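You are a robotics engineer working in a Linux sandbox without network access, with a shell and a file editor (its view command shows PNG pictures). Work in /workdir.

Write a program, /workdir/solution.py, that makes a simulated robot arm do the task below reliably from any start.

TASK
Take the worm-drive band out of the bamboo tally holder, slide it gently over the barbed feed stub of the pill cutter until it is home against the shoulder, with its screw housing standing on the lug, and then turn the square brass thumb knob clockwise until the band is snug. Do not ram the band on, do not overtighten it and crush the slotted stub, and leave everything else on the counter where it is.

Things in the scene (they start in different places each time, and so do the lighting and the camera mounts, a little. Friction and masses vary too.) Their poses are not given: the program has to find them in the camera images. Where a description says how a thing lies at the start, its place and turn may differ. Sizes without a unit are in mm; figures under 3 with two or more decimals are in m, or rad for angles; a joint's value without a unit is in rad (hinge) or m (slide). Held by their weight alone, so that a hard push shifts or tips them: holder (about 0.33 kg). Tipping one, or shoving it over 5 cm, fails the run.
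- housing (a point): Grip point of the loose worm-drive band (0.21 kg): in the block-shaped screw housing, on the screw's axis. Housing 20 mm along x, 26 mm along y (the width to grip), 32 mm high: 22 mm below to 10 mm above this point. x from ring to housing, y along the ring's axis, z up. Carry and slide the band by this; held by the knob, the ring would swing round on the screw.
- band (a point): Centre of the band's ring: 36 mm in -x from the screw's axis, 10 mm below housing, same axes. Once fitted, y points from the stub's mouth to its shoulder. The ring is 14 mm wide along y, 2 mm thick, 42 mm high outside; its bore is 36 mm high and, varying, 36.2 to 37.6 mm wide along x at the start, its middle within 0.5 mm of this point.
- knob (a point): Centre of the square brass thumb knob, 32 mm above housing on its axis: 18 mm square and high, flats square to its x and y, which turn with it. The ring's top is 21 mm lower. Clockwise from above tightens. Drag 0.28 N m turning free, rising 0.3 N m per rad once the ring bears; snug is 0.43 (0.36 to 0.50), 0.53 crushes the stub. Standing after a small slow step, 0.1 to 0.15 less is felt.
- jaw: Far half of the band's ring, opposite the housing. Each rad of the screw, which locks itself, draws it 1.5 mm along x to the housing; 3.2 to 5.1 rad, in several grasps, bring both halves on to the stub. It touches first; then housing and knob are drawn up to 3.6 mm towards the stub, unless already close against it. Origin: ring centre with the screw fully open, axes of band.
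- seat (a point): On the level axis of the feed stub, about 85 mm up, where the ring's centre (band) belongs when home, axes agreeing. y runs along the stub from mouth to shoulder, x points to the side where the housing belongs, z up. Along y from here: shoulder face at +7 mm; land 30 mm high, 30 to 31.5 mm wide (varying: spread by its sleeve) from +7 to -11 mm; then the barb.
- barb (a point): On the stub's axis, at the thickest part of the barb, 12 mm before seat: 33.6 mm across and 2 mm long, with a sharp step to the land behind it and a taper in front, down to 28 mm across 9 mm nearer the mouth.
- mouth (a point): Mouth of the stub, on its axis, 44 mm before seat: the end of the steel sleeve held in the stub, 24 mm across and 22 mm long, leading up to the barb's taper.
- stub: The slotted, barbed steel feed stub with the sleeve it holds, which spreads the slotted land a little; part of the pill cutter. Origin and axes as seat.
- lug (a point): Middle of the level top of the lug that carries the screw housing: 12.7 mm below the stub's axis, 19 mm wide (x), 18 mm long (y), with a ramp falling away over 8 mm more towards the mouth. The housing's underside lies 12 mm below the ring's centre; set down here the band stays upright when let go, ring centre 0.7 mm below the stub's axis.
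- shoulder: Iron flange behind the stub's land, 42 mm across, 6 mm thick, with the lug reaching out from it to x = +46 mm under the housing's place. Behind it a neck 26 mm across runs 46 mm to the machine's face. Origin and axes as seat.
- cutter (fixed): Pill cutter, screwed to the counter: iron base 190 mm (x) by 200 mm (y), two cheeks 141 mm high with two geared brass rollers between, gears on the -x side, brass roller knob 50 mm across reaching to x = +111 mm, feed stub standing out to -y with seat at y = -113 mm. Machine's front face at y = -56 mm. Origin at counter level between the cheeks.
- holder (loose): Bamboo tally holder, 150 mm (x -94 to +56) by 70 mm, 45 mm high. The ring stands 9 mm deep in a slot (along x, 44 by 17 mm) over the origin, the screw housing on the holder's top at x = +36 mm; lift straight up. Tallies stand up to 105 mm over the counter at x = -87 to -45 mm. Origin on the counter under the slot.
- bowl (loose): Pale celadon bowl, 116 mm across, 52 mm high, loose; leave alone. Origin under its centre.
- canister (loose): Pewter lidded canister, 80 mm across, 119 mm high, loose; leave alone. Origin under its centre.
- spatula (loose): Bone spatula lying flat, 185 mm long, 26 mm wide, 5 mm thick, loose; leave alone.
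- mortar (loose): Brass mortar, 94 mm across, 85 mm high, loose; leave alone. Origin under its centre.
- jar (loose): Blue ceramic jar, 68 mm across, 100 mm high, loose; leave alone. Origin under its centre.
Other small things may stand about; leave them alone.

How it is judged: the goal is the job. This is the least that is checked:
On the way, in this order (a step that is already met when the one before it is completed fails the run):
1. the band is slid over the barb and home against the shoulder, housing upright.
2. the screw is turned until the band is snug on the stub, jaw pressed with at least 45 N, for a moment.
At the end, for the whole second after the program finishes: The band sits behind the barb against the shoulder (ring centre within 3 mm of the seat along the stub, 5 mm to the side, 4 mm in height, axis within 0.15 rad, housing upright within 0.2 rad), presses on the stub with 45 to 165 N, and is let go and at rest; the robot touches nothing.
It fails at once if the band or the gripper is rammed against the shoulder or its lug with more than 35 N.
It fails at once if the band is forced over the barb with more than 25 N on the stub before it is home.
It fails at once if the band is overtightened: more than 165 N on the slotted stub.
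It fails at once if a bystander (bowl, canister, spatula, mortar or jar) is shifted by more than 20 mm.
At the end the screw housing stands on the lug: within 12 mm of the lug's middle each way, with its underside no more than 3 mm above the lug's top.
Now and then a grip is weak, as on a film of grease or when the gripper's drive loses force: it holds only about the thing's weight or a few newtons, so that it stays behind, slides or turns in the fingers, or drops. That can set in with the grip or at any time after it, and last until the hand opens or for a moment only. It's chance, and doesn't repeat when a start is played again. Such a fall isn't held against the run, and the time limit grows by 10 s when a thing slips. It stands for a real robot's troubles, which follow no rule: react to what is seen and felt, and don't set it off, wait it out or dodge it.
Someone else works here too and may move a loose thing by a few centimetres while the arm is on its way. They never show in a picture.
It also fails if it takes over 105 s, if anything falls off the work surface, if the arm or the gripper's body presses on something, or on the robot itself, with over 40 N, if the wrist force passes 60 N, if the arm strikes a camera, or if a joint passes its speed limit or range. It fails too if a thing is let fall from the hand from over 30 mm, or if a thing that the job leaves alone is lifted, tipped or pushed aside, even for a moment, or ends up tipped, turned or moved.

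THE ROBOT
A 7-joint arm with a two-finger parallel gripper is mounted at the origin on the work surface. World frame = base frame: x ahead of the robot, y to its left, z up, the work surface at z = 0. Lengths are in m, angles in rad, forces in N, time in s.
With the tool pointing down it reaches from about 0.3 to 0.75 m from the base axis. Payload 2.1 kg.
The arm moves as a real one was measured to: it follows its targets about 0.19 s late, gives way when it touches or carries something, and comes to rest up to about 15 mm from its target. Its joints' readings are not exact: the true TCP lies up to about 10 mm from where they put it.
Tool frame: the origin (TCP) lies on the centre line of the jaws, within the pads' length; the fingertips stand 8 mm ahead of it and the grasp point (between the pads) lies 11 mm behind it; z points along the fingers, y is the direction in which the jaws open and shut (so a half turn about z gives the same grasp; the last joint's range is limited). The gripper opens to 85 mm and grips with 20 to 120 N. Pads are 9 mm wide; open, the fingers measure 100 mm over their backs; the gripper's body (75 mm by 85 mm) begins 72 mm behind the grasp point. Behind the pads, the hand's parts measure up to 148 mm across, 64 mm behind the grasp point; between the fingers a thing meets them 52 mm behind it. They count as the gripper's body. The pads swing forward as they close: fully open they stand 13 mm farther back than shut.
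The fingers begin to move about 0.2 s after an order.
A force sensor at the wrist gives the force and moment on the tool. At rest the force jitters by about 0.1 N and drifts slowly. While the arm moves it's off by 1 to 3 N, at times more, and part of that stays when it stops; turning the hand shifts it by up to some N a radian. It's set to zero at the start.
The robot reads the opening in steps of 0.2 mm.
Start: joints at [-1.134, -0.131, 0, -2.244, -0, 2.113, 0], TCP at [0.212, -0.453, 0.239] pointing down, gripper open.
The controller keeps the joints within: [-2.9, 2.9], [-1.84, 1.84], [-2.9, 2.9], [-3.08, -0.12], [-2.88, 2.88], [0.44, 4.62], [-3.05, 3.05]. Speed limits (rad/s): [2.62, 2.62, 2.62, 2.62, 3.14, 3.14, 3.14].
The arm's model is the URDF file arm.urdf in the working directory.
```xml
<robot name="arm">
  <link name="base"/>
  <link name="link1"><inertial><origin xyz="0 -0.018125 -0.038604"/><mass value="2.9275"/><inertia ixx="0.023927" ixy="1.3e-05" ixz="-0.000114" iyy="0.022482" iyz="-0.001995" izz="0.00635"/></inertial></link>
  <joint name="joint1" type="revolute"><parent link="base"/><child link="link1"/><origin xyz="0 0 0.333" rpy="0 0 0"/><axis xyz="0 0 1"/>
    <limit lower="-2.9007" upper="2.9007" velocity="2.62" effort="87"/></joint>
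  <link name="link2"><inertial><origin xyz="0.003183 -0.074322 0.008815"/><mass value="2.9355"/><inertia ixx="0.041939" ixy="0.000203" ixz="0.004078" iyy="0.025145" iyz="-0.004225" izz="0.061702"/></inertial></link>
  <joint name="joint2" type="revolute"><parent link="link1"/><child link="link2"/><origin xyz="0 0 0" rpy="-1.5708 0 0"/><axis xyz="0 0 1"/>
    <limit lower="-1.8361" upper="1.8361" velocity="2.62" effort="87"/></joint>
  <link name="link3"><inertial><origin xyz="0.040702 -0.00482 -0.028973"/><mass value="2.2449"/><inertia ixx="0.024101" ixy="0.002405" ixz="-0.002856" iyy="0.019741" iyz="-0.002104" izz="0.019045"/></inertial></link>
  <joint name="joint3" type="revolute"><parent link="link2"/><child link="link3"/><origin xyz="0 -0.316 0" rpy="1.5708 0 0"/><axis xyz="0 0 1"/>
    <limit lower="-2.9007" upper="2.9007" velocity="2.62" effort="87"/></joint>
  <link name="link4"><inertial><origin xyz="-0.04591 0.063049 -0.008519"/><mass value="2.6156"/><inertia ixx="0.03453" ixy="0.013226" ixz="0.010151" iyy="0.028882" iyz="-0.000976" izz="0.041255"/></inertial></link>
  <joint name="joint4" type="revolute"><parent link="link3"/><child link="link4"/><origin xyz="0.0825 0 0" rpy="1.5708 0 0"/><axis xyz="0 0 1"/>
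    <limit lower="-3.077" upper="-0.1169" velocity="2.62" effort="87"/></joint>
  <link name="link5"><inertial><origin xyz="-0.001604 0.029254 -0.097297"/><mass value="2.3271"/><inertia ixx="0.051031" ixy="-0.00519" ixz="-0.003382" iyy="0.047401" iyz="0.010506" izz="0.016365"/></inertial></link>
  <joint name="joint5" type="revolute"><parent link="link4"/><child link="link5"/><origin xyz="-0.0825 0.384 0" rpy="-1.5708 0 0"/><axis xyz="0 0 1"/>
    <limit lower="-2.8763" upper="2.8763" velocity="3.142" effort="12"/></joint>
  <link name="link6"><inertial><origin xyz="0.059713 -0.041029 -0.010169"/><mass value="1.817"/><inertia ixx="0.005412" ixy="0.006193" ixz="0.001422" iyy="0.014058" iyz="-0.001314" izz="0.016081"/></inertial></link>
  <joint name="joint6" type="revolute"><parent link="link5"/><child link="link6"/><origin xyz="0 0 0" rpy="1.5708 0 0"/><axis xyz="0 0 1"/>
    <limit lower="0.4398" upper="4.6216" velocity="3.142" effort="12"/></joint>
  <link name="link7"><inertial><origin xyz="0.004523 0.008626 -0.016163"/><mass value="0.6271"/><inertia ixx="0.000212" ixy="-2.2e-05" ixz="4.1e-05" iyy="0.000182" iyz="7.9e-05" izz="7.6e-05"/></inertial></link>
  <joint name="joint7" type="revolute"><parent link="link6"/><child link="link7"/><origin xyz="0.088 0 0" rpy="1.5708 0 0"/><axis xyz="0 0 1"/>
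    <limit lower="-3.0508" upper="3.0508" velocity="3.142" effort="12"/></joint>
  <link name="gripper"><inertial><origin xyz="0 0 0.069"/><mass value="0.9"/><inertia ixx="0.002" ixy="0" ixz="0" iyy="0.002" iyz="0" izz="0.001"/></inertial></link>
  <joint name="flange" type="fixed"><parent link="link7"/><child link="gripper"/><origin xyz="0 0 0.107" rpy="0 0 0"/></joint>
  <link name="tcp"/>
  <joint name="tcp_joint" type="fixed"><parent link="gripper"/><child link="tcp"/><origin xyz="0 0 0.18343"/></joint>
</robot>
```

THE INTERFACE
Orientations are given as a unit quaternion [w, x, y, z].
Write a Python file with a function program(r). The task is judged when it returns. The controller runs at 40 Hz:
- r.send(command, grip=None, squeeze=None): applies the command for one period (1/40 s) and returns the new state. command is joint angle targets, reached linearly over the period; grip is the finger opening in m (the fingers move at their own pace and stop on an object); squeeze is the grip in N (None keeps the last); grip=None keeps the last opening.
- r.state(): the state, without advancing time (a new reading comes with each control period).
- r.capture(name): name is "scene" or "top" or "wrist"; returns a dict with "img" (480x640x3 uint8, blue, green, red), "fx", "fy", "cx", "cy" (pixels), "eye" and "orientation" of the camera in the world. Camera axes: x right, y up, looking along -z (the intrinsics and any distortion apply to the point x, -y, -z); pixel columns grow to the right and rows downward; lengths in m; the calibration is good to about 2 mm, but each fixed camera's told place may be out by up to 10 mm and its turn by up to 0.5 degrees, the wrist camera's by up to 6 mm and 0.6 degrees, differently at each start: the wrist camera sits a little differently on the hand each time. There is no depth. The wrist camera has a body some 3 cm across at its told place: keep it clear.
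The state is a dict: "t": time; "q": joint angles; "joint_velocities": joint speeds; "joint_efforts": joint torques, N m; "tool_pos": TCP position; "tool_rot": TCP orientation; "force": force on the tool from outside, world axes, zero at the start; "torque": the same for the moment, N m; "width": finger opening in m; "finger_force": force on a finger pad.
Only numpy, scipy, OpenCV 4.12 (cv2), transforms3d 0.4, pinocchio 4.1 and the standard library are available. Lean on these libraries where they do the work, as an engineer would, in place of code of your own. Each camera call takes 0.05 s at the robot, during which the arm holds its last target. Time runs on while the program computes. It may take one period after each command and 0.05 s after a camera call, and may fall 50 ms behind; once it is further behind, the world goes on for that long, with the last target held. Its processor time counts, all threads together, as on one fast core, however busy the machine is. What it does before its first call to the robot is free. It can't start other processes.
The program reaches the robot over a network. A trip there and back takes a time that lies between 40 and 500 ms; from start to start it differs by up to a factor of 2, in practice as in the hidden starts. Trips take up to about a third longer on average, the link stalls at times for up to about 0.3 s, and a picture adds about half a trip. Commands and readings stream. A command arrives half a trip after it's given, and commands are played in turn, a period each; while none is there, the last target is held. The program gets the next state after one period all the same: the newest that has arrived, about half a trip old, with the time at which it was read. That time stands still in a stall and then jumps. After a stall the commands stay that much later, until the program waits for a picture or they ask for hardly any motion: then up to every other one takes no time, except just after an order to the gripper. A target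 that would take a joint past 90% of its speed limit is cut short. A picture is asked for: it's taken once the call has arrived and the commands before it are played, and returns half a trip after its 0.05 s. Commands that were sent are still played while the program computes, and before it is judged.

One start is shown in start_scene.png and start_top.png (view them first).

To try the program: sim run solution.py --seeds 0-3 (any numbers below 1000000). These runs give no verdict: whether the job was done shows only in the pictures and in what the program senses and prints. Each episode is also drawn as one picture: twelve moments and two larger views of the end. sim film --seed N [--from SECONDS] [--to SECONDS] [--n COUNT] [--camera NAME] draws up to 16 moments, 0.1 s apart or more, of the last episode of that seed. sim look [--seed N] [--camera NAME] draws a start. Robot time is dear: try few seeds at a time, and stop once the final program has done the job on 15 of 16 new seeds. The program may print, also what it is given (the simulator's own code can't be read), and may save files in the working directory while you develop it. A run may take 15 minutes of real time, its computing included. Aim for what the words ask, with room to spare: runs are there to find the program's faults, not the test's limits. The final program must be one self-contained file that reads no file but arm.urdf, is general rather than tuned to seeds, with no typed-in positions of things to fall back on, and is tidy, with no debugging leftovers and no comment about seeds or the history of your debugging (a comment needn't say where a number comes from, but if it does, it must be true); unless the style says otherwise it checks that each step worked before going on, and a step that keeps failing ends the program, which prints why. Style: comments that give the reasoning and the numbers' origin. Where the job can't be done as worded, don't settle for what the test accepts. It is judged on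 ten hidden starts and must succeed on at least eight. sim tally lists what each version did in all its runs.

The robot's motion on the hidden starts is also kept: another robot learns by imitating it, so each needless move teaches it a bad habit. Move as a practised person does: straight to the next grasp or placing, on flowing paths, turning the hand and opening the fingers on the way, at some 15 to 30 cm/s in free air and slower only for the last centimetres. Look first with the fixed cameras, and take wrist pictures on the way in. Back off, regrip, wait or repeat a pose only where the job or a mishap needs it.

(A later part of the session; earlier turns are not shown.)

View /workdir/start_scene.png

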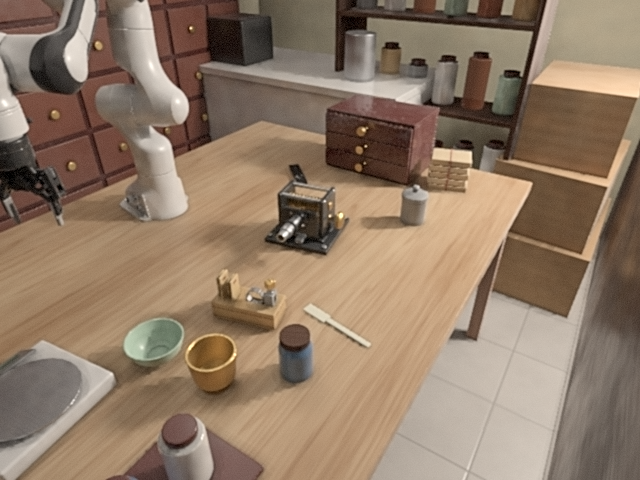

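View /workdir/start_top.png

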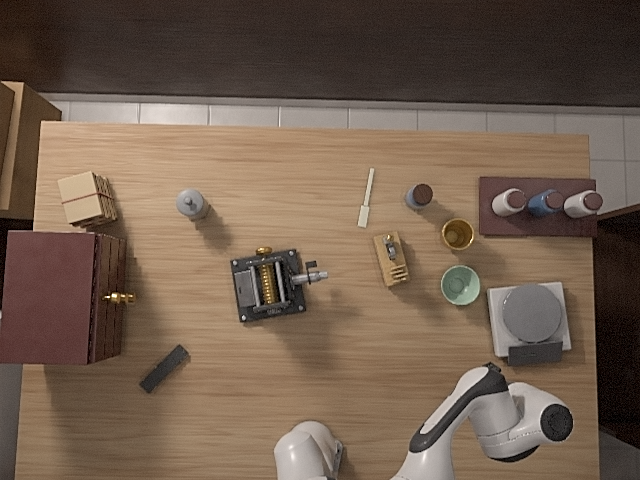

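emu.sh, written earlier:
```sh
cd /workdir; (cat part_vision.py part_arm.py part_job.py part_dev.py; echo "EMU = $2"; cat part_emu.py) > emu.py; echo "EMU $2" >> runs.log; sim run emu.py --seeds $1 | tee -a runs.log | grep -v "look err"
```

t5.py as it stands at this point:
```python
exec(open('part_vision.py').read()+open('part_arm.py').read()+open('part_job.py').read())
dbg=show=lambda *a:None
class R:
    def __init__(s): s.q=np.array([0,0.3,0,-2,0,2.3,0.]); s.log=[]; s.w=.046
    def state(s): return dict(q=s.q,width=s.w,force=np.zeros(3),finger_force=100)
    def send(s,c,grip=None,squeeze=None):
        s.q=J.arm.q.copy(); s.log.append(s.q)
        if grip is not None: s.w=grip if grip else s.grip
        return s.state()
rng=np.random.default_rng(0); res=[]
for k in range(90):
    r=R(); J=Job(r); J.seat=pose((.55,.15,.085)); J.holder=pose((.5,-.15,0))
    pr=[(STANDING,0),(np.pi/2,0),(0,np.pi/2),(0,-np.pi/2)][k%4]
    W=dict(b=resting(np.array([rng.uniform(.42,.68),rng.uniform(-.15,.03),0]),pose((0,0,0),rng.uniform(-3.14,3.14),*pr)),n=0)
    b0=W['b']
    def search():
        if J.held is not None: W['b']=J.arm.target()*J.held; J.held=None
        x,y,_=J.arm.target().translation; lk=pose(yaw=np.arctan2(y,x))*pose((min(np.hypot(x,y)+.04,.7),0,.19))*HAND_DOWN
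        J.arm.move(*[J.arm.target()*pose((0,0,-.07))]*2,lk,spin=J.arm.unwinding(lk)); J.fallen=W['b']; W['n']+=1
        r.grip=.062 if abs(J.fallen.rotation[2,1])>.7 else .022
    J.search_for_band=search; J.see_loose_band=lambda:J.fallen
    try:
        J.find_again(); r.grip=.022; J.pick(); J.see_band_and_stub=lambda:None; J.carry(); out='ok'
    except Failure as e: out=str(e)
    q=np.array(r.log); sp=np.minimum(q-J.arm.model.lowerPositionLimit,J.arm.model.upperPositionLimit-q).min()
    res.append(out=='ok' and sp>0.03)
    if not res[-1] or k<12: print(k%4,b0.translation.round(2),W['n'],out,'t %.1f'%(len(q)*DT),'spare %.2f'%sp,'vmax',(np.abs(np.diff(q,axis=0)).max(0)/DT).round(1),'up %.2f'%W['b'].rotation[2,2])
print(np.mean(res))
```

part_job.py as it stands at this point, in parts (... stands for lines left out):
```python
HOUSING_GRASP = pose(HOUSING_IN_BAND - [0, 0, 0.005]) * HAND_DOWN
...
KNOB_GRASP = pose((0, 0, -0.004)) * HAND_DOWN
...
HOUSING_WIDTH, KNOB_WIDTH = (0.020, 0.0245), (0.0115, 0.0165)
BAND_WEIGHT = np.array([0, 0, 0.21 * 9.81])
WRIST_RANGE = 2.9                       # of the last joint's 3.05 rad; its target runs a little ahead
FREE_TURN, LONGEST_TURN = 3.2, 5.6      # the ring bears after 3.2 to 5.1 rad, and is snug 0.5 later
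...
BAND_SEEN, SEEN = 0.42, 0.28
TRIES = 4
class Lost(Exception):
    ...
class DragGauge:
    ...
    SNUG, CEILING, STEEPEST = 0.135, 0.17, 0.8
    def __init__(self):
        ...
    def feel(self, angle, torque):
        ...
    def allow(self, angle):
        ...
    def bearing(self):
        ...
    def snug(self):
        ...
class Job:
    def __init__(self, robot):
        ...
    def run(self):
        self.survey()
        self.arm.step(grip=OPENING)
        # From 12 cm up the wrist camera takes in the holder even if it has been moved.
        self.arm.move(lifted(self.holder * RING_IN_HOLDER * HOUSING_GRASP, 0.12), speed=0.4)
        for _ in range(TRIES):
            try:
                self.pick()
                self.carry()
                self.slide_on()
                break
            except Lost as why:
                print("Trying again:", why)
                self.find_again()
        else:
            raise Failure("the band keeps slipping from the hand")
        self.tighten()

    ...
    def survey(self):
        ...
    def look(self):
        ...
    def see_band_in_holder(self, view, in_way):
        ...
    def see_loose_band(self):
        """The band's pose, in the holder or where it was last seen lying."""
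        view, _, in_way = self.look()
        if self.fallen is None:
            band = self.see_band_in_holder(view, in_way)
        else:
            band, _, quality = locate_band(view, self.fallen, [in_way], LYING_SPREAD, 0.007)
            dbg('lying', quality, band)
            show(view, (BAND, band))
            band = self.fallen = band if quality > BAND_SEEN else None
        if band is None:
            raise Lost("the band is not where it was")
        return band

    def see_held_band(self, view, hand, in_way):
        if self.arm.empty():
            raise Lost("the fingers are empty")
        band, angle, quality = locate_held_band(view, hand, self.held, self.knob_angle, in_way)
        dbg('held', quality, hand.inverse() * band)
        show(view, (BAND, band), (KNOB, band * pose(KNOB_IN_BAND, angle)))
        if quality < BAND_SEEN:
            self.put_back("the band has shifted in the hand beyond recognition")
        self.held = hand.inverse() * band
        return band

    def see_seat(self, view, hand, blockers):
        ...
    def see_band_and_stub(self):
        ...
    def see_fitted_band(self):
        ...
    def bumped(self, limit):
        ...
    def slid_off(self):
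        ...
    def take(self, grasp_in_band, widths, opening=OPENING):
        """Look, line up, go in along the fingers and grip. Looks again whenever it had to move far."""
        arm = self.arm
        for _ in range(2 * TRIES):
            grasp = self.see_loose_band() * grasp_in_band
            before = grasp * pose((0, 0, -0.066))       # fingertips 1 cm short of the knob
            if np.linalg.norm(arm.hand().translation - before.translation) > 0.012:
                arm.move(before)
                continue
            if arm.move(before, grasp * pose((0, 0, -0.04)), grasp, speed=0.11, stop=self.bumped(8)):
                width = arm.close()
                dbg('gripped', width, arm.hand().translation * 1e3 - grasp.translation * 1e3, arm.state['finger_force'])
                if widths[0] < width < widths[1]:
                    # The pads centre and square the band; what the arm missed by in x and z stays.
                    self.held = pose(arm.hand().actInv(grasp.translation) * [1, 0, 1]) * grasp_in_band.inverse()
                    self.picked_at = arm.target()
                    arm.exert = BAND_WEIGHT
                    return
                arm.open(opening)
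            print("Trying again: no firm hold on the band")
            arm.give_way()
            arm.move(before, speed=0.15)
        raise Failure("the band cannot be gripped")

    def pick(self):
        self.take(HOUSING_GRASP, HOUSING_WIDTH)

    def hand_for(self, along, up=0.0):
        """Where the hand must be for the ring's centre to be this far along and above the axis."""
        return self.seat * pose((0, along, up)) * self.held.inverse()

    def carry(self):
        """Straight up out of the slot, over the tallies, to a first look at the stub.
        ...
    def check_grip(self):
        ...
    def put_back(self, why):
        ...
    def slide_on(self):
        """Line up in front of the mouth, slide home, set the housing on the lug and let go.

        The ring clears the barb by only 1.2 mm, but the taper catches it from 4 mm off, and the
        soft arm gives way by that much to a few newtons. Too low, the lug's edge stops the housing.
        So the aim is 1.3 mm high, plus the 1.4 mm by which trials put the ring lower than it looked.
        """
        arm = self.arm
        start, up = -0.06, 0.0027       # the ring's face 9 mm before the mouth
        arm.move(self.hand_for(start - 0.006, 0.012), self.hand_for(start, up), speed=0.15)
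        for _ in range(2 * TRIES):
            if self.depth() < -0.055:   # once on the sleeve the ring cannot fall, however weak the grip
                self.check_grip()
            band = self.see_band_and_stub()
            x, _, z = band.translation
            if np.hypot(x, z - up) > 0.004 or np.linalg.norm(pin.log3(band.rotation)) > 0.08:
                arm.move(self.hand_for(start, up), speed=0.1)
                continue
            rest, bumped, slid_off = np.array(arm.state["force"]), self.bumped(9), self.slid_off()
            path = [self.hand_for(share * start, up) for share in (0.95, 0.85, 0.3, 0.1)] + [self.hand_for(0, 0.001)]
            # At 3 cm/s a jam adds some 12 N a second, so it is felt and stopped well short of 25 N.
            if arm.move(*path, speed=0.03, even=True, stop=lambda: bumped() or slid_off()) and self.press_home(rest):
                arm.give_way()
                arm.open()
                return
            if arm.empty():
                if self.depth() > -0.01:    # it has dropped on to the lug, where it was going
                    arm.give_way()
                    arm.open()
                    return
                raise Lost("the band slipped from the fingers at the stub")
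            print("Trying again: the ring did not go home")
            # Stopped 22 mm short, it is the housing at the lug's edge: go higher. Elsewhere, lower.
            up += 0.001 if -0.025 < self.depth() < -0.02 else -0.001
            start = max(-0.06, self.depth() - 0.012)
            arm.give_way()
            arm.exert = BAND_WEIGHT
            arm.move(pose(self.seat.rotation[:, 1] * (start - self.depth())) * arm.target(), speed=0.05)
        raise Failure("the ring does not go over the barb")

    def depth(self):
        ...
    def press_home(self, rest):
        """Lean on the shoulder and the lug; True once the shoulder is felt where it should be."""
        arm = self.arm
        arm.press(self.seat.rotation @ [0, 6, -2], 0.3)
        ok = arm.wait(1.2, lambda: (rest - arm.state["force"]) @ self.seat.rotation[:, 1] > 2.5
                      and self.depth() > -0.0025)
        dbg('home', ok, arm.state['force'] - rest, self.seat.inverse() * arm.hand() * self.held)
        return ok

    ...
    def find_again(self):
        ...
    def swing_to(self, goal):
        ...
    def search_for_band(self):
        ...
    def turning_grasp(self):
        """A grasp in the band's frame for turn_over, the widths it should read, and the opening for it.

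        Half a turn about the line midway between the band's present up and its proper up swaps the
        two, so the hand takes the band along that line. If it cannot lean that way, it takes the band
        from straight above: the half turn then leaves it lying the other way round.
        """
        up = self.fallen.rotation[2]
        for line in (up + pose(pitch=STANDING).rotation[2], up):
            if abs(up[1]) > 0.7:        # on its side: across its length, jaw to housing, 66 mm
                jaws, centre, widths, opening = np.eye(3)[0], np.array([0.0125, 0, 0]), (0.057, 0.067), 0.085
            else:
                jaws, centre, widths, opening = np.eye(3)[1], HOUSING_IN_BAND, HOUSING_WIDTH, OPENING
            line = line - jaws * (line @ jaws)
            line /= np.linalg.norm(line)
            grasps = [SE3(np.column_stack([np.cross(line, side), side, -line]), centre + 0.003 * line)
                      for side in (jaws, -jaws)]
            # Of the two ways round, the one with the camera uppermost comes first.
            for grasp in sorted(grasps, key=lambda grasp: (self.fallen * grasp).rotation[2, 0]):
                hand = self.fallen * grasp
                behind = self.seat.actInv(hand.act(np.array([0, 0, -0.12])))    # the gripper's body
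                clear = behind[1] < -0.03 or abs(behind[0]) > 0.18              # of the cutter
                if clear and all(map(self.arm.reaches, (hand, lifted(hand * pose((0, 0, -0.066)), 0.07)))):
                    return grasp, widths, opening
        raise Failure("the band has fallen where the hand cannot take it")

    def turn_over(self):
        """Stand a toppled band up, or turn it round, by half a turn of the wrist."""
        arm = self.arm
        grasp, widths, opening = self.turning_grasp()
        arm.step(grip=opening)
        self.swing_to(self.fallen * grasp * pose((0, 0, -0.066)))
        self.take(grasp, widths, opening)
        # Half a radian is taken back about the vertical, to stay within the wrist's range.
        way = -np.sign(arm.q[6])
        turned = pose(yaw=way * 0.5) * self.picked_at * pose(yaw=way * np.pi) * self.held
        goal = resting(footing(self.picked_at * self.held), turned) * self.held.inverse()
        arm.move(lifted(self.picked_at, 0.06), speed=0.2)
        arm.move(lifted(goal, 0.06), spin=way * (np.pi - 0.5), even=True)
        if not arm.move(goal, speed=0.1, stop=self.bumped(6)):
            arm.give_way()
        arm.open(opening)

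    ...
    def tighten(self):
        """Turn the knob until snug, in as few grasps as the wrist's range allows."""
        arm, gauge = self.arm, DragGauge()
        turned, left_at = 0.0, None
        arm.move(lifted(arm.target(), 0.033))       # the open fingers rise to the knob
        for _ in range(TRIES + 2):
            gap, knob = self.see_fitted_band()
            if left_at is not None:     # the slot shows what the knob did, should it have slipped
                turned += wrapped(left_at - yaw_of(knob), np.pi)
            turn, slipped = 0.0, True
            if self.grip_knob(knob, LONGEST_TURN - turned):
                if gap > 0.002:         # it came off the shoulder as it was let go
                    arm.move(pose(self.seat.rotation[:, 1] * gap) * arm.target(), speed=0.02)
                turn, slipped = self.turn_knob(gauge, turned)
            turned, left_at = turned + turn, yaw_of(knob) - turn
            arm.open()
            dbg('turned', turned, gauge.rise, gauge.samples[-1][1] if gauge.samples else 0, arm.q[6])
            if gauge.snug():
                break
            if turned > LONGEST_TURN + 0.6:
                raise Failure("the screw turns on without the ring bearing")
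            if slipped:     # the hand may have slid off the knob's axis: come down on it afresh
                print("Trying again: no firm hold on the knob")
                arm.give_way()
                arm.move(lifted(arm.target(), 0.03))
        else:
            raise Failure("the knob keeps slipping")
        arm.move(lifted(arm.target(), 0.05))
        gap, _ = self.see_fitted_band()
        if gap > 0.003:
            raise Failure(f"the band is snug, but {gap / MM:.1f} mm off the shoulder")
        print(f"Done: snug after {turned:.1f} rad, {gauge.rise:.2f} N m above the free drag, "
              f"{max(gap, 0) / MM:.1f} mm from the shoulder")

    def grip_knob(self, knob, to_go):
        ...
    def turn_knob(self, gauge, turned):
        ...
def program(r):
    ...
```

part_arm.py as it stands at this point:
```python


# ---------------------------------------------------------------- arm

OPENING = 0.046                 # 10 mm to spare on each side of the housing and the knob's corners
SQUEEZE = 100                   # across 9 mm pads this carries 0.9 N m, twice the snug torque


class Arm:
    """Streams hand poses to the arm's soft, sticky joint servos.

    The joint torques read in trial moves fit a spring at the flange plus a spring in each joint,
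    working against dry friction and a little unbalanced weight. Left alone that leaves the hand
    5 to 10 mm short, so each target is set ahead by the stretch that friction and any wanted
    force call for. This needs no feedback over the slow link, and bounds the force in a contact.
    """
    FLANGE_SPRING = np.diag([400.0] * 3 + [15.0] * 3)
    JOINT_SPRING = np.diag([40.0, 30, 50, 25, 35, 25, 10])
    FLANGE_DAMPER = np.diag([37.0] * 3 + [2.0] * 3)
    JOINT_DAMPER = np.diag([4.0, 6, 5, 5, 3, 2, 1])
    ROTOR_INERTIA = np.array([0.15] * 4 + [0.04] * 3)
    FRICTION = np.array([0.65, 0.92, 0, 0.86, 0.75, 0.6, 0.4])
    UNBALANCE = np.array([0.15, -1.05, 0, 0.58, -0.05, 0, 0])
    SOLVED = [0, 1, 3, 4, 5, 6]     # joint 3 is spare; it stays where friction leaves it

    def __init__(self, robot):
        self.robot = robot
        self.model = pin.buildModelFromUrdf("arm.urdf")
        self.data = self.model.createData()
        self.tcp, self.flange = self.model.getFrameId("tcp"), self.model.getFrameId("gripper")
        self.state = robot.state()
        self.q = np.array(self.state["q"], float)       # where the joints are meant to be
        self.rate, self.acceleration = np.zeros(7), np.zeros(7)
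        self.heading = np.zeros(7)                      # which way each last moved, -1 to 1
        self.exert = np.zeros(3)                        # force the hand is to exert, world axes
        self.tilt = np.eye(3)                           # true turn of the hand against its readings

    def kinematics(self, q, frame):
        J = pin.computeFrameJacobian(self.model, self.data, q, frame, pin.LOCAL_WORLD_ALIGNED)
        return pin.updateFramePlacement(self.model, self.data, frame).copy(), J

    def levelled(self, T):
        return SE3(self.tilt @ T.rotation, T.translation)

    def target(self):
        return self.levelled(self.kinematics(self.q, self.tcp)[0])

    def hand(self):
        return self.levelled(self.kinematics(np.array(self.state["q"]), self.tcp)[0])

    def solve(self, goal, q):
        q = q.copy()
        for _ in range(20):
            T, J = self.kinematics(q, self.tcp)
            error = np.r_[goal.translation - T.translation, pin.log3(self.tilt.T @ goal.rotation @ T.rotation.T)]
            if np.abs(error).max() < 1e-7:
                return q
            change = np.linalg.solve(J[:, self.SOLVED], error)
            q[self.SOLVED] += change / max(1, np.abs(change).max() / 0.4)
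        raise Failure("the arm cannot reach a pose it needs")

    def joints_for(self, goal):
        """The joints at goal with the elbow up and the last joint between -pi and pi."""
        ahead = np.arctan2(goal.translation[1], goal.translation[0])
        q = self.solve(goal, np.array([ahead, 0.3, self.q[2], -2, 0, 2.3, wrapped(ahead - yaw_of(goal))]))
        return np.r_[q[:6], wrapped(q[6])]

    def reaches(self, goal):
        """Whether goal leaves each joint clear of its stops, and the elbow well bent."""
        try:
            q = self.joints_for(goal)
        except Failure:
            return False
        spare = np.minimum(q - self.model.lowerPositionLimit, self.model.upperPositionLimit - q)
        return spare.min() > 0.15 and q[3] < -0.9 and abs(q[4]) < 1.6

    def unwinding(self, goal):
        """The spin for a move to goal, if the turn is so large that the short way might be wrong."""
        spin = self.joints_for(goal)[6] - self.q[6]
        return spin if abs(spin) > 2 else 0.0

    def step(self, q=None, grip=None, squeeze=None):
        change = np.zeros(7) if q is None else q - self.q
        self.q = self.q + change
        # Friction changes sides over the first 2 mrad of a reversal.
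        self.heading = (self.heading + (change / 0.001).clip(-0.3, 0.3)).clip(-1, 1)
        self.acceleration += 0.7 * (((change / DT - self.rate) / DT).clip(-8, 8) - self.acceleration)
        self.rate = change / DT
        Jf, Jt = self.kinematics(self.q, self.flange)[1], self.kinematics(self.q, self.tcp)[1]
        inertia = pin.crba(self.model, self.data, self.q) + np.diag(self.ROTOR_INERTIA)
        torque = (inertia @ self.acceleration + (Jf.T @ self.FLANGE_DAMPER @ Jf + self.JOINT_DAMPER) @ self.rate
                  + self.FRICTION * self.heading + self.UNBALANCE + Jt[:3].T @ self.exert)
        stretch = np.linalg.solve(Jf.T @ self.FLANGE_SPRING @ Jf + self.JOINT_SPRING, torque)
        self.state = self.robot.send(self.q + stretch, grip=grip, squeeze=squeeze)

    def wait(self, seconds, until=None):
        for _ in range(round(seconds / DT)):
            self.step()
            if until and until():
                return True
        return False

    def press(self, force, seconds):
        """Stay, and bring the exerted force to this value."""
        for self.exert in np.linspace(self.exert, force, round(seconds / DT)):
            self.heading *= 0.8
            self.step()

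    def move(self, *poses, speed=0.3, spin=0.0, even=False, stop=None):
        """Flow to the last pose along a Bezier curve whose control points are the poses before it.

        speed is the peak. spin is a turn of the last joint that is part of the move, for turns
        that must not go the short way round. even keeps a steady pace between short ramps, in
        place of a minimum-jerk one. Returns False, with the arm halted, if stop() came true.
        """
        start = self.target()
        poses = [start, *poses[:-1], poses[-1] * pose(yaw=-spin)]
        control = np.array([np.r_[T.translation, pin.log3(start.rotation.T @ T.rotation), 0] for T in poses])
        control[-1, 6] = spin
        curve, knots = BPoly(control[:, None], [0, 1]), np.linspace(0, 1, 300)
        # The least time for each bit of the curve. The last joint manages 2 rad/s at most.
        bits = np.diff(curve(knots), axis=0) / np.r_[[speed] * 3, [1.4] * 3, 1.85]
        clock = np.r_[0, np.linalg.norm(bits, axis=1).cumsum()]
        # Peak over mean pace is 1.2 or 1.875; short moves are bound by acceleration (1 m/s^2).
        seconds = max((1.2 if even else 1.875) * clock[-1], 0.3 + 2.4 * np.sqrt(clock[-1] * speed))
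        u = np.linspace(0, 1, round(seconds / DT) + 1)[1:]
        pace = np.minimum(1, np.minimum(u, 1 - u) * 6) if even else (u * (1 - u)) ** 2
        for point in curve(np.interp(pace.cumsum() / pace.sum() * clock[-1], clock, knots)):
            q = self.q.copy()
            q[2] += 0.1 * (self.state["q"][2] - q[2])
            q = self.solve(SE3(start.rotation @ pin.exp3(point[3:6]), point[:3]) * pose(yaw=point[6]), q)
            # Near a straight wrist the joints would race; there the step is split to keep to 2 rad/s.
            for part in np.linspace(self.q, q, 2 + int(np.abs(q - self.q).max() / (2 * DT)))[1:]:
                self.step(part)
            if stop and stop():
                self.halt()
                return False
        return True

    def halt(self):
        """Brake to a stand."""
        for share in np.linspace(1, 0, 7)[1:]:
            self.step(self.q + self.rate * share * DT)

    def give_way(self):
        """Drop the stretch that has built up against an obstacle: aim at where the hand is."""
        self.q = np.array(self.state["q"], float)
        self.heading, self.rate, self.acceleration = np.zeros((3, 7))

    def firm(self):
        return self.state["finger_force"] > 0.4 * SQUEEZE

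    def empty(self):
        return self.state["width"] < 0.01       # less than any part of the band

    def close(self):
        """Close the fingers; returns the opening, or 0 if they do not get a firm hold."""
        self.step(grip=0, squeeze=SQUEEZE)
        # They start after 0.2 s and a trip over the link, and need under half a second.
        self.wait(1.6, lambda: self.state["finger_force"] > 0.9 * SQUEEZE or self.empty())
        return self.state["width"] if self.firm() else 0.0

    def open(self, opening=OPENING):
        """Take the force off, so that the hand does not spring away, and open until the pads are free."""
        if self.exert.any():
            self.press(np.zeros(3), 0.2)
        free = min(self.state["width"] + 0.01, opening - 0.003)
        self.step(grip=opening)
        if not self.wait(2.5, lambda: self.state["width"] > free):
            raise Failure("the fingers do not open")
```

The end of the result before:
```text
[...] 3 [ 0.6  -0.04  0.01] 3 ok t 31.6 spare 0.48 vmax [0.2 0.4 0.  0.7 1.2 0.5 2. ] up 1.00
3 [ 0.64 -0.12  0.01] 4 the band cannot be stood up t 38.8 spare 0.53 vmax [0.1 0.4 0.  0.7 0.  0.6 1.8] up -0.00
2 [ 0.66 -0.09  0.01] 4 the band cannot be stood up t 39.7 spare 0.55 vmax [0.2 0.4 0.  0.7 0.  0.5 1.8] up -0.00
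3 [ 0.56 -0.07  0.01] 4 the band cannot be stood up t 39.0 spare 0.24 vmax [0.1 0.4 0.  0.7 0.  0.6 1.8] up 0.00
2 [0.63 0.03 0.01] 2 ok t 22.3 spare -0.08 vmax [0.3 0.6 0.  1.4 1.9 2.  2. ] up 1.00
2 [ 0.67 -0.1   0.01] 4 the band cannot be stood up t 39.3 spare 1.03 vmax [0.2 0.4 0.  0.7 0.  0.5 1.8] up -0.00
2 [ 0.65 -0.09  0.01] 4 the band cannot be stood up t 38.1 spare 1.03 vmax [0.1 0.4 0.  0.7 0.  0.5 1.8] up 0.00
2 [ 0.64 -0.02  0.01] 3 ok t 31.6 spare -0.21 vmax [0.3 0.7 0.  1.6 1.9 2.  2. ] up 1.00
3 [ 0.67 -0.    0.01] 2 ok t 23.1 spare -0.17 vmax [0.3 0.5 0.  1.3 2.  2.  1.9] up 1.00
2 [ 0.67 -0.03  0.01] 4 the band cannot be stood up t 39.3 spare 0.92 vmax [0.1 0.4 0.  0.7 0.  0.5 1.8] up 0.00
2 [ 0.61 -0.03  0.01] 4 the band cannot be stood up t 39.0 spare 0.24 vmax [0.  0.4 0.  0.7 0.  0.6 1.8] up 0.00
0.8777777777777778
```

```bash
cd /workdir && sh emu.sh 11-12 "dict(open=[(1,0.8,0.3,0.032)])"
```

```text
seed 11: ran (67.43 s, 6.62 s of it while the program computed)
  peaks (forces smoothed over 0.04 s; joint_speed as a share of its limit): {'wrist_N': 13.7, 'joint_speed': 0.62}
  printed:
    0.0 survey 0.6275 0.8459 0.8226 <349.0 -248.0 0.0|0.000 0.000 -0.480> <504.6 -35.7 85.0|0.000 0.000 -0.200>
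    2.5 holder 0.5661 <360.2 -255.4 2.6|-0.003 -0.005 -0.469> band 0.5226 <-0.7 -0.3 56.8|0.001 0.002 0.013>
    3.7 holder 0.5542 <361.3 -254.0 1.6|-0.003 -0.004 -0.467> band 0.5941 <-0.9 0.5 56.4|-0.009 -0.001 -0.018>
    6.2 gripped 0.02212 [0.84 0.01 1.21] 100.6
    7.0 EMU open
    7.2 EMU end
    Trying again: the grip has gone weak
    9.7 holder 0.526 <361.8 -260.4 -2.0|-0.035 -0.000 -0.471> band 0.1031 <-3.8 1.3 56.9|-0.034 0.007 0.009>
    9.7 fallen 0.5015 <567.5 -151.5 47.0|-2.595 1.524 -2.573>
    14.9 lying 0.4586 <567.4 -147.8 47.9|-2.962 1.535 -2.939>
    17.1 gripped 0.02089 [1.47 -0.52 1.39] 101.4
    24.7 holder 0.05359 <401.6 -175.6 0.0|0.000 0.002 -0.237> band 0 <-0.0 -0.0 57.0|0.000 0.000 0.000>
    24.7 fallen 0.5902 <569.2 -153.1 45.7|0.495 1.509 -2.088>
    30.2 lying 0.6146 <564.3 -146.0 43.6|0.214 1.494 -2.370>
    32.5 gripped 0.02159 [0.66 -0.70 0.22] 93
    41.9 holder 0.07788 <447.5 -177.6 0.1|0.001 -0.007 -0.211> band 0.0194 <-0.2 -0.5 57.0|0.000 0.000 0.000>
    41.9 fallen 0.6298 <545.2 -157.3 20.1|-0.019 0.191 0.041>
    45.4 lying 0.6354 <545.0 -155.1 19.9|-0.026 0.190 0.047>
    47.6 gripped 0.0223 [0.70 0.12 0.71] 100.1
    49.0 held 0.7439 <-36.5 -0.8 5.8|-3.140 -0.002 0.009>
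    49.0 seat 0.5229 <519.3 -40.6 84.2|0.002 -0.010 -0.234>
    49.0 rel <-10.2 -73.3 43.1|-0.004 0.019 0.025>
    50.5 held 0.7499 <-36.6 -0.6 5.6|3.140 0.001 0.009>
    50.5 seat 0.4815 <519.0 -39.7 84.8|0.006 0.001 -0.232>
    50.5 rel <-0.2 -61.4 2.9|-0.012 -0.004 -0.004>
    54.1 home True [-0.24 -3.04 0.88] <0.1 0.4 1.3|-0.003 -0.000 0.001>
    55.5 seat 0.6083 <519.7 -40.6 85.0|-0.006 -0.004 -0.235>
    55.5 fitted 0.7507 <-1.5 -0.2 -0.7|-0.017 0.007 0.011> 2.209
    58.3 knob 0.01398 [0.31 -0.11 -4.41] 99.27 -2.294
    64.6 turned 3.923 0.1381 0.5007 1.63
    65.4 seat 0.6716 <519.0 -42.8 85.9|-0.006 -0.003 -0.234>
    65.4 fitted 0.662 <-3.6 -0.6 -1.0|-0.010 0.006 -0.012> 1.477
    Done: snug after 3.9 rad, 0.14 N m above the free drag, 0.6 mm from the shoulder
    d/run_223480657.pkl
seed 12: ran (44.43 s, 3.24 s of it while the program computed)
  peaks (forces smoothed over 0.04 s; joint_speed as a share of its limit): {'wrist_N': 41.7, 'joint_speed': 0.64}
  printed:
    0.0 survey 0.6917 0.8389 0.7004 <522.0 -128.0 0.0|0.000 0.000 -0.120> <544.0 133.4 85.0|0.000 0.000 -0.160>
    3.4 holder 0.7381 <520.9 -146.5 2.9|-0.003 -0.001 -0.103> band 0.725 <-0.7 -0.5 56.7|-0.019 -0.003 -0.005>
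    4.8 holder 0.7729 <520.8 -144.5 1.3|-0.004 -0.000 -0.100> band 0.6984 <-0.8 -0.4 56.6|-0.018 0.004 -0.004>
    6.9 gripped 0.02212 [0.59 0.43 0.96] 101.3
    7.7 EMU open
    8.0 EMU end
    Trying again: the grip has gone weak
    10.5 holder 0.241 <526.0 -135.4 -0.2|-0.000 -0.002 -0.148> band 0.1189 <2.9 2.1 57.0|-0.012 -0.002 -0.001>
    10.5 fallen 0.5937 <619.2 45.3 46.3|-0.368 1.516 -0.695>
    15.6 lying 0.6587 <618.3 50.5 49.6|-0.528 1.546 -0.849>
    17.6 gripped 0.02071 [-0.02 -0.47 0.92] 100.8
    23.7 holder 0.4647 <525.3 -134.8 -0.8|-0.002 -0.005 -0.105> band 0.002697 <-2.9 -0.3 57.0|-0.000 0.000 -0.000>
    23.7 fallen 0.6385 <627.1 43.6 45.8|0.925 1.528 -2.041>
    28.2 lying 0.6942 <620.1 50.1 46.7|0.312 1.520 -2.646>
    Trying again: no firm hold on the band
    30.1 lying 0.6641 <621.3 50.0 46.3|0.341 1.523 -2.618>
    Trying again: no firm hold on the band
    32.0 lying 0.7301 <621.1 50.0 46.5|0.328 1.519 -2.631>
    Trying again: no firm hold on the band
    33.9 lying 0.7208 <620.8 49.8 46.6|0.302 1.513 -2.657>
    Trying again: no firm hold on the band
    35.7 lying 0.6896 <621.3 49.8 46.4|0.311 1.513 -2.648>
    Trying again: no firm hold on the band
    37.5 lying 0.6631 <620.7 49.6 47.1|0.334 1.510 -2.625>
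    Trying again: no firm hold on the band
    39.5 lying 0.7005 <620.8 49.7 46.8|0.294 1.509 -2.665>
    Trying again: no firm hold on the band
    41.2 lying 0.6888 <620.7 49.6 47.1|0.343 1.518 -2.617>
    Trying again: no firm hold on the band
    Stopped: the band cannot be gripped
    d/run_223447607.pkl
seed 11 drawn, picture: /workdir/pics/film_21_11.png
seed 12 drawn, picture: /workdir/pics/film_21_12.png
2 run
```

```bash
cd /workdir && sim film --seed 12 --from 26 --to 30.5 --n 6 --camera scene; sim film --seed 12 --from 28.5 --to 30 --n 4 --camera wrist
```

View /workdir/pics/film_21_12.png

```text
picture: /workdir/pics/part_2_12.png
picture: /workdir/pics/part_3_12.png
```

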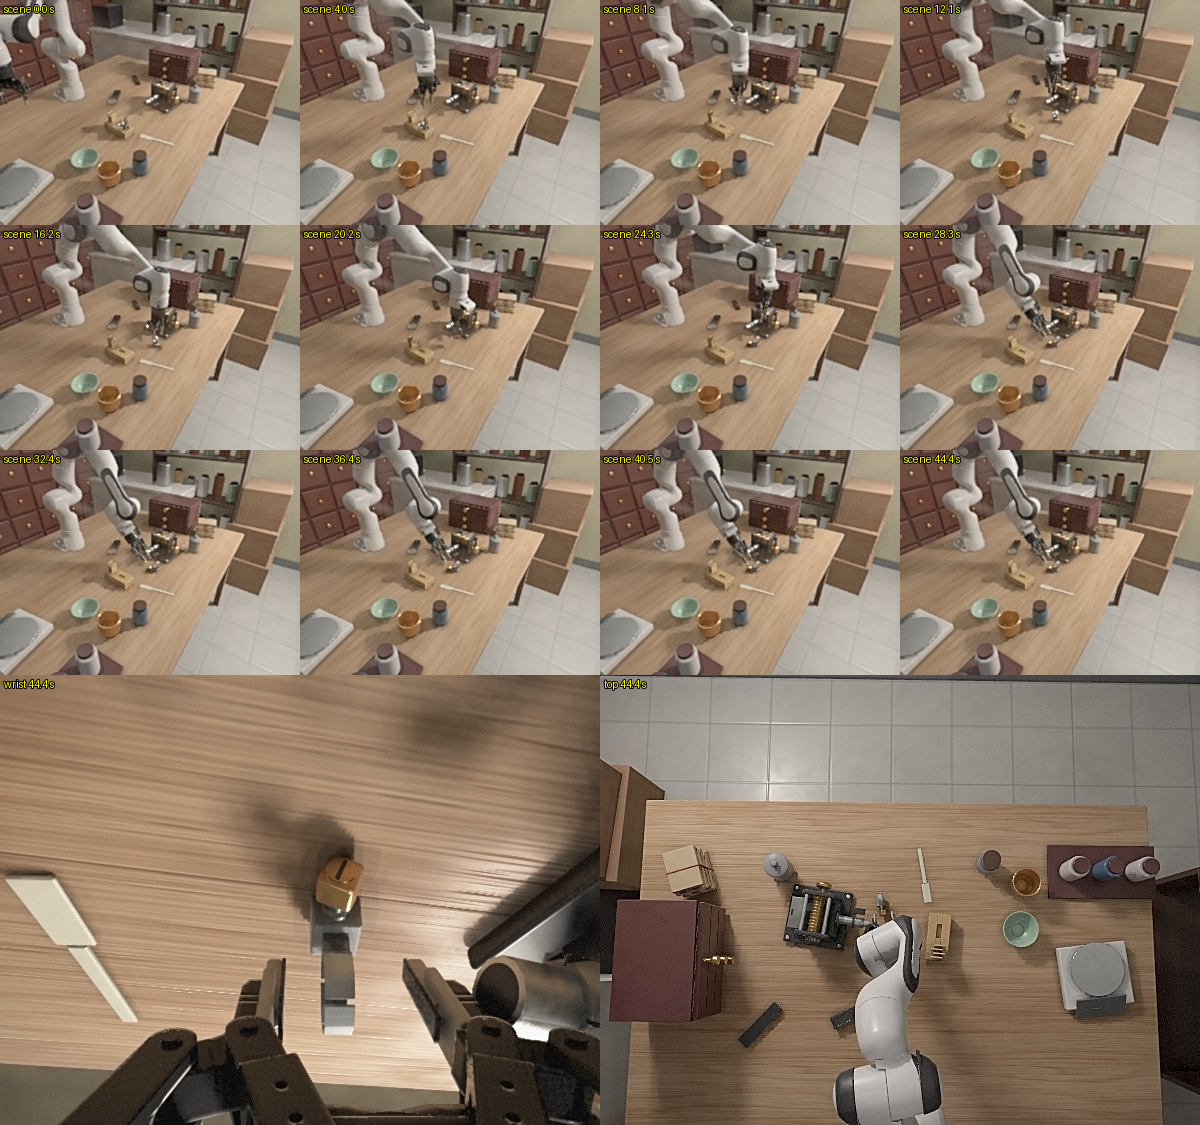

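```bash
cd /workdir && python3 - <<'EOF'
s=open('part_job.py').read()
s=s.replace('''                behind = self.seat.actInv(hand.act(np.array([0, 0, -0.12])))    # the gripper's body
                clear = behind[1] < -0.03 or abs(behind[0]) > 0.18              # of the cutter
''','''                # The hand is widest, 148 mm, 75 mm behind the TCP; that must pass beside stub and cutter.
                ends = apply(self.seat.inverse() * hand, np.array([[0, y, -0.075] for y in (-0.074, 0, 0.074)]))
                clear = all(y < -0.055 or abs(x) > (0.07 if y < 0.02 else 0.14) for x, y, _ in ends)
''')
s=s.replace('''        goal = resting(footing(self.picked_at * self.held), turned) * self.held.inverse()
        arm.move(lifted(self.picked_at, 0.06), speed=0.2)
        arm.move(lifted(goal, 0.06), spin=way * (np.pi - 0.5), even=True)
''','''        place, height = footing(self.picked_at * self.held), 0.06
        if turned.rotation[2, 2] < 0.9:     # still lying: midway between holder and stub there is room to lean
            place, height = (self.holder.translation + self.seat.translation) * [0.5, 0.5, 0], 0.11
        goal = resting(place, turned) * self.held.inverse()
        arm.move(lifted(self.picked_at, height), speed=0.2)
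        arm.move(lifted(goal, height), spin=way * (np.pi - 0.5), even=True)
''')
s=s.replace('''        for _ in range(2 * TRIES):
            grasp = self.see_loose_band()''','''        for _ in range(TRIES + 2):
            grasp = self.see_loose_band()''')
s=s.replace('''        ok = arm.wait(1.2, lambda: (rest - arm.state["force"]) @ self.seat.rotation[:, 1] > 2.5
                      and self.depth() > -0.0025)
        dbg('home', ok, arm.state['force'] - rest, self.seat.inverse() * arm.hand() * self.held)
        return ok
''','''        along = self.seat.rotation[:, 1]
        return arm.wait(1.2, lambda: (rest - arm.state["force"]) @ along > 2.5 and self.depth() > -0.0025)
''')
s=s.replace('''                self.pick()
''','''                self.take(HOUSING_GRASP, HOUSING_WIDTH)
''').replace('''    def pick(self):
        self.take(HOUSING_GRASP, HOUSING_WIDTH)

''','')
s=s.replace("band, angle, quality = locate_held_band(","band, _, quality = locate_held_band(").replace("show(view, (BAND, band), (KNOB, band * pose(KNOB_IN_BAND, angle)))\n        if quality < BAND_SEEN:\n            self.put_back","show(view, (BAND, band))\n        if quality < BAND_SEEN:\n            self.put_back")
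open('part_job.py','w').write(s)
s=open('part_arm.py').read()
s=s.replace('''    5 to 10 mm short, so each target is set ahead by the stretch that friction and any wanted
    force call for. This needs no feedback over the slow link, and bounds the force in a contact.
''','''    5 to 10 mm short, so each target is set ahead by the stretch that inertia, damping, friction
    and any wanted force call for. This needs no feedback over the slow link, and bounds the force
    in a contact.
''')
open('part_arm.py','w').write(s)
EOF
cat > head.txt <<'EOF'
"""Fit a worm-drive band on the pill cutter's feed stub and turn it snug.

1. The top camera gives holder and cutter to some centimetres. The open fingers, in the wrist
   picture, give the wrist camera's true mount.
2. Wrist pictures on the way in are matched with edge models of the parts. The held band and the
   stub are measured in the same picture, so the arm's own position error drops out.
3. The ring is slid on slowly until the shoulder is felt, and the housing is set on the lug.
4. The knob is turned until its drag has risen by the amount that means snug.

Each step is checked by feel or by sight and repeated if it failed; a band that has slipped is
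found and taken again. Lengths are in m unless marked mm, angles in rad, forces in N.
"""
EOF
cat > build.sh <<'EOF'
cd /workdir; cat head.txt part_vision.py part_arm.py part_job.py | grep -vE '^\s*(dbg\(|show\(|if self.fallen is not None: show)' > solution.py
python3 -m py_compile solution.py; python3 -m pyflakes solution.py 2>/dev/null; awk 'length>120{print FILENAME": "FNR": "length}' solution.py; grep -nE "dbg|show\(|seed" solution.py; wc -l solution.py
EOF
sh build.sh; sed -i 's/J.pick()/J.take(HOUSING_GRASP,HOUSING_WIDTH)/' t5.py; python3 t5.py | tail -14; sh emu.sh 12 "dict(open=[(1,0.8,0.3,0.032)])"
```

```text
1119 solution.py
0 [ 0.64 -0.16  0.02] 1 ok t 8.1 spare 1.04 vmax [0.2 0.4 0.  0.7 0.2 0.5 1.3] up 0.98
1 [0.46 0.   0.05] 2 ok t 21.3 spare 0.26 vmax [0.1 0.5 0.  0.7 0.4 0.9 1.9] up 0.98
2 [ 0.52 -0.07  0.01] 2 ok t 20.2 spare 0.40 vmax [0.4 0.5 0.  0.7 0.9 0.7 2. ] up 1.00
3 [ 0.44 -0.05  0.01] 4 the band cannot be stood up t 43.5 spare 0.48 vmax [0.1 0.5 0.  0.7 0.  0.7 1.8] up -0.00
0 [ 0.6  -0.08  0.02] 2 ok t 16.4 spare 0.51 vmax [0.3 0.5 0.  0.7 0.3 0.5 1.8] up 0.98
1 [ 0.67 -0.03  0.05] 4 ok t 41.8 spare 0.55 vmax [0.3 0.6 0.  0.7 0.5 0.8 1.9] up 0.98
2 [ 0.61 -0.07  0.01] 4 ok t 39.8 spare 0.47 vmax [0.4 0.5 0.  0.7 0.5 0.6 2. ] up 0.98
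3 [ 0.6  -0.04  0.01] 4 ok t 42.2 spare 0.36 vmax [0.2 1.2 0.  1.5 0.2 1.4 1.9] up 1.00
3 [ 0.64 -0.12  0.01] 4 the band cannot be stood up t 43.3 spare 0.53 vmax [0.1 0.4 0.  0.7 0.  0.6 1.8] up -0.00
3 [ 0.56 -0.07  0.01] 4 the band cannot be stood up t 43.6 spare 0.24 vmax [0.1 0.5 0.  0.7 0.  0.6 1.8] up -0.00
2 [0.63 0.03 0.01] 2 ok t 22.3 spare -0.08 vmax [0.3 0.6 0.  1.4 1.9 2.  2. ] up 1.00
2 [ 0.65 -0.09  0.01] 4 the band cannot be stood up t 42.8 spare 0.49 vmax [0.4 0.4 0.  0.7 0.5 0.6 2. ] up 1.00
3 [ 0.67 -0.    0.01] 2 ok t 23.1 spare -0.17 vmax [0.3 0.5 0.  1.3 2.  2.  1.9] up 1.00
0.9333333333333333
seed 12: ran (83.51 s, 6.05 s of it while the program computed)
  peaks (forces smoothed over 0.04 s; joint_speed as a share of its limit): {'wrist_N': 13.84, 'joint_speed': 0.61}
  printed:
    0.0 survey 0.6917 0.8389 0.7004 <522.0 -128.0 0.0|0.000 0.000 -0.120> <544.0 133.4 85.0|0.000 0.000 -0.160>
    3.4 holder 0.7361 <520.8 -146.5 2.9|-0.003 -0.001 -0.103> band 0.7363 <-0.6 -0.4 56.7|-0.018 -0.006 -0.007>
    4.8 holder 0.7741 <520.8 -144.5 1.4|-0.004 -0.000 -0.100> band 0.7088 <-0.7 -0.4 56.5|-0.019 -0.003 -0.005>
    6.9 gripped 0.02195 [0.63 0.48 1.04] 100.2
    7.7 EMU open
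    8.0 EMU end
    Trying again: the grip has gone weak
    10.5 holder 0.2134 <526.2 -135.4 -0.3|0.001 -0.001 -0.155> band 0.128 <2.6 1.9 57.0|-0.010 -0.015 -0.007>
    10.5 fallen 0.6824 <623.2 46.9 46.5|-0.486 1.524 -0.473>
    13.7 lying 0.6547 <622.1 51.4 46.7|-0.496 1.516 -0.470>
    15.7 gripped 0.02089 [1.17 0.17 1.31] 101.5
    24.6 holder 0.7733 <523.9 -150.7 4.6|-0.119 -0.000 -0.110> band 0.1554 <-1.3 1.6 57.0|-0.019 -0.007 -0.002>
    24.6 fallen 0.6 <538.9 -14.8 45.3|1.247 1.550 -2.366>
    28.1 lying 0.6647 <537.7 -10.0 47.0|0.530 1.534 -3.091>
    30.4 gripped 0.02089 [0.78 -0.08 0.90] 102.4
    38.9 holder 0.7729 <523.2 -150.5 4.5|-0.111 -0.001 -0.110> band 0.1757 <-4.0 1.6 57.1|-0.016 -0.010 0.006>
    38.9 fallen 0.5683 <533.2 -9.8 45.7|-0.093 1.513 -1.086>
    43.0 lying 0.5815 <526.5 -10.4 44.1|-0.182 1.544 -1.186>
    45.2 gripped 0.02071 [1.26 -1.28 -0.40] 100.8
    53.2 holder 0.7677 <524.0 -150.9 4.5|-0.126 0.000 -0.111> band 0.1562 <-1.0 1.7 57.1|-0.028 -0.006 -0.000>
    53.2 fallen 0.6037 <538.0 -37.3 20.5|-0.004 0.240 1.621>
    57.8 lying 0.6498 <538.6 -29.6 22.1|-0.025 0.218 1.629>
    59.8 gripped 0.02195 [1.49 0.31 1.05] 101.6
    62.7 held 0.6434 <-34.0 0.7 5.4|-3.140 0.021 -0.012>
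    62.7 seat 0.5778 <546.7 119.4 83.9|-0.005 -0.018 -0.163>
    62.7 rel <-1.9 -63.8 45.8|0.003 -0.002 0.013>
    64.2 held 0.6306 <-34.0 0.7 5.5|-3.141 0.020 -0.012>
    64.2 seat 0.4908 <546.0 120.7 85.0|0.008 0.004 -0.159>
    64.2 rel <-1.2 -61.9 1.8|-0.010 -0.001 -0.006>
    69.0 seat 0.644 <546.4 119.6 85.6|-0.003 -0.003 -0.162>
    69.0 fitted 0.7991 <-0.8 -0.5 -0.6|-0.023 0.018 0.002> 2.57
    72.0 knob 0.01398 [0.46 -0.11 -4.77] 95.14 -2.366
    80.7 turned 4.414 0.1363 0.5056 2.049
    81.5 seat 0.6295 <545.4 119.4 88.2|-0.006 0.009 -0.164>
    81.5 fitted 0.7825 <-4.0 -0.4 -1.0|-0.011 0.007 -0.013> 1.345
    Done: snug after 4.4 rad, 0.14 N m above the free drag, 0.4 mm from the shoulder
    d/run_223631392.pkl
seed 12 drawn, picture: /workdir/pics/film_22_12.png
1 run
```

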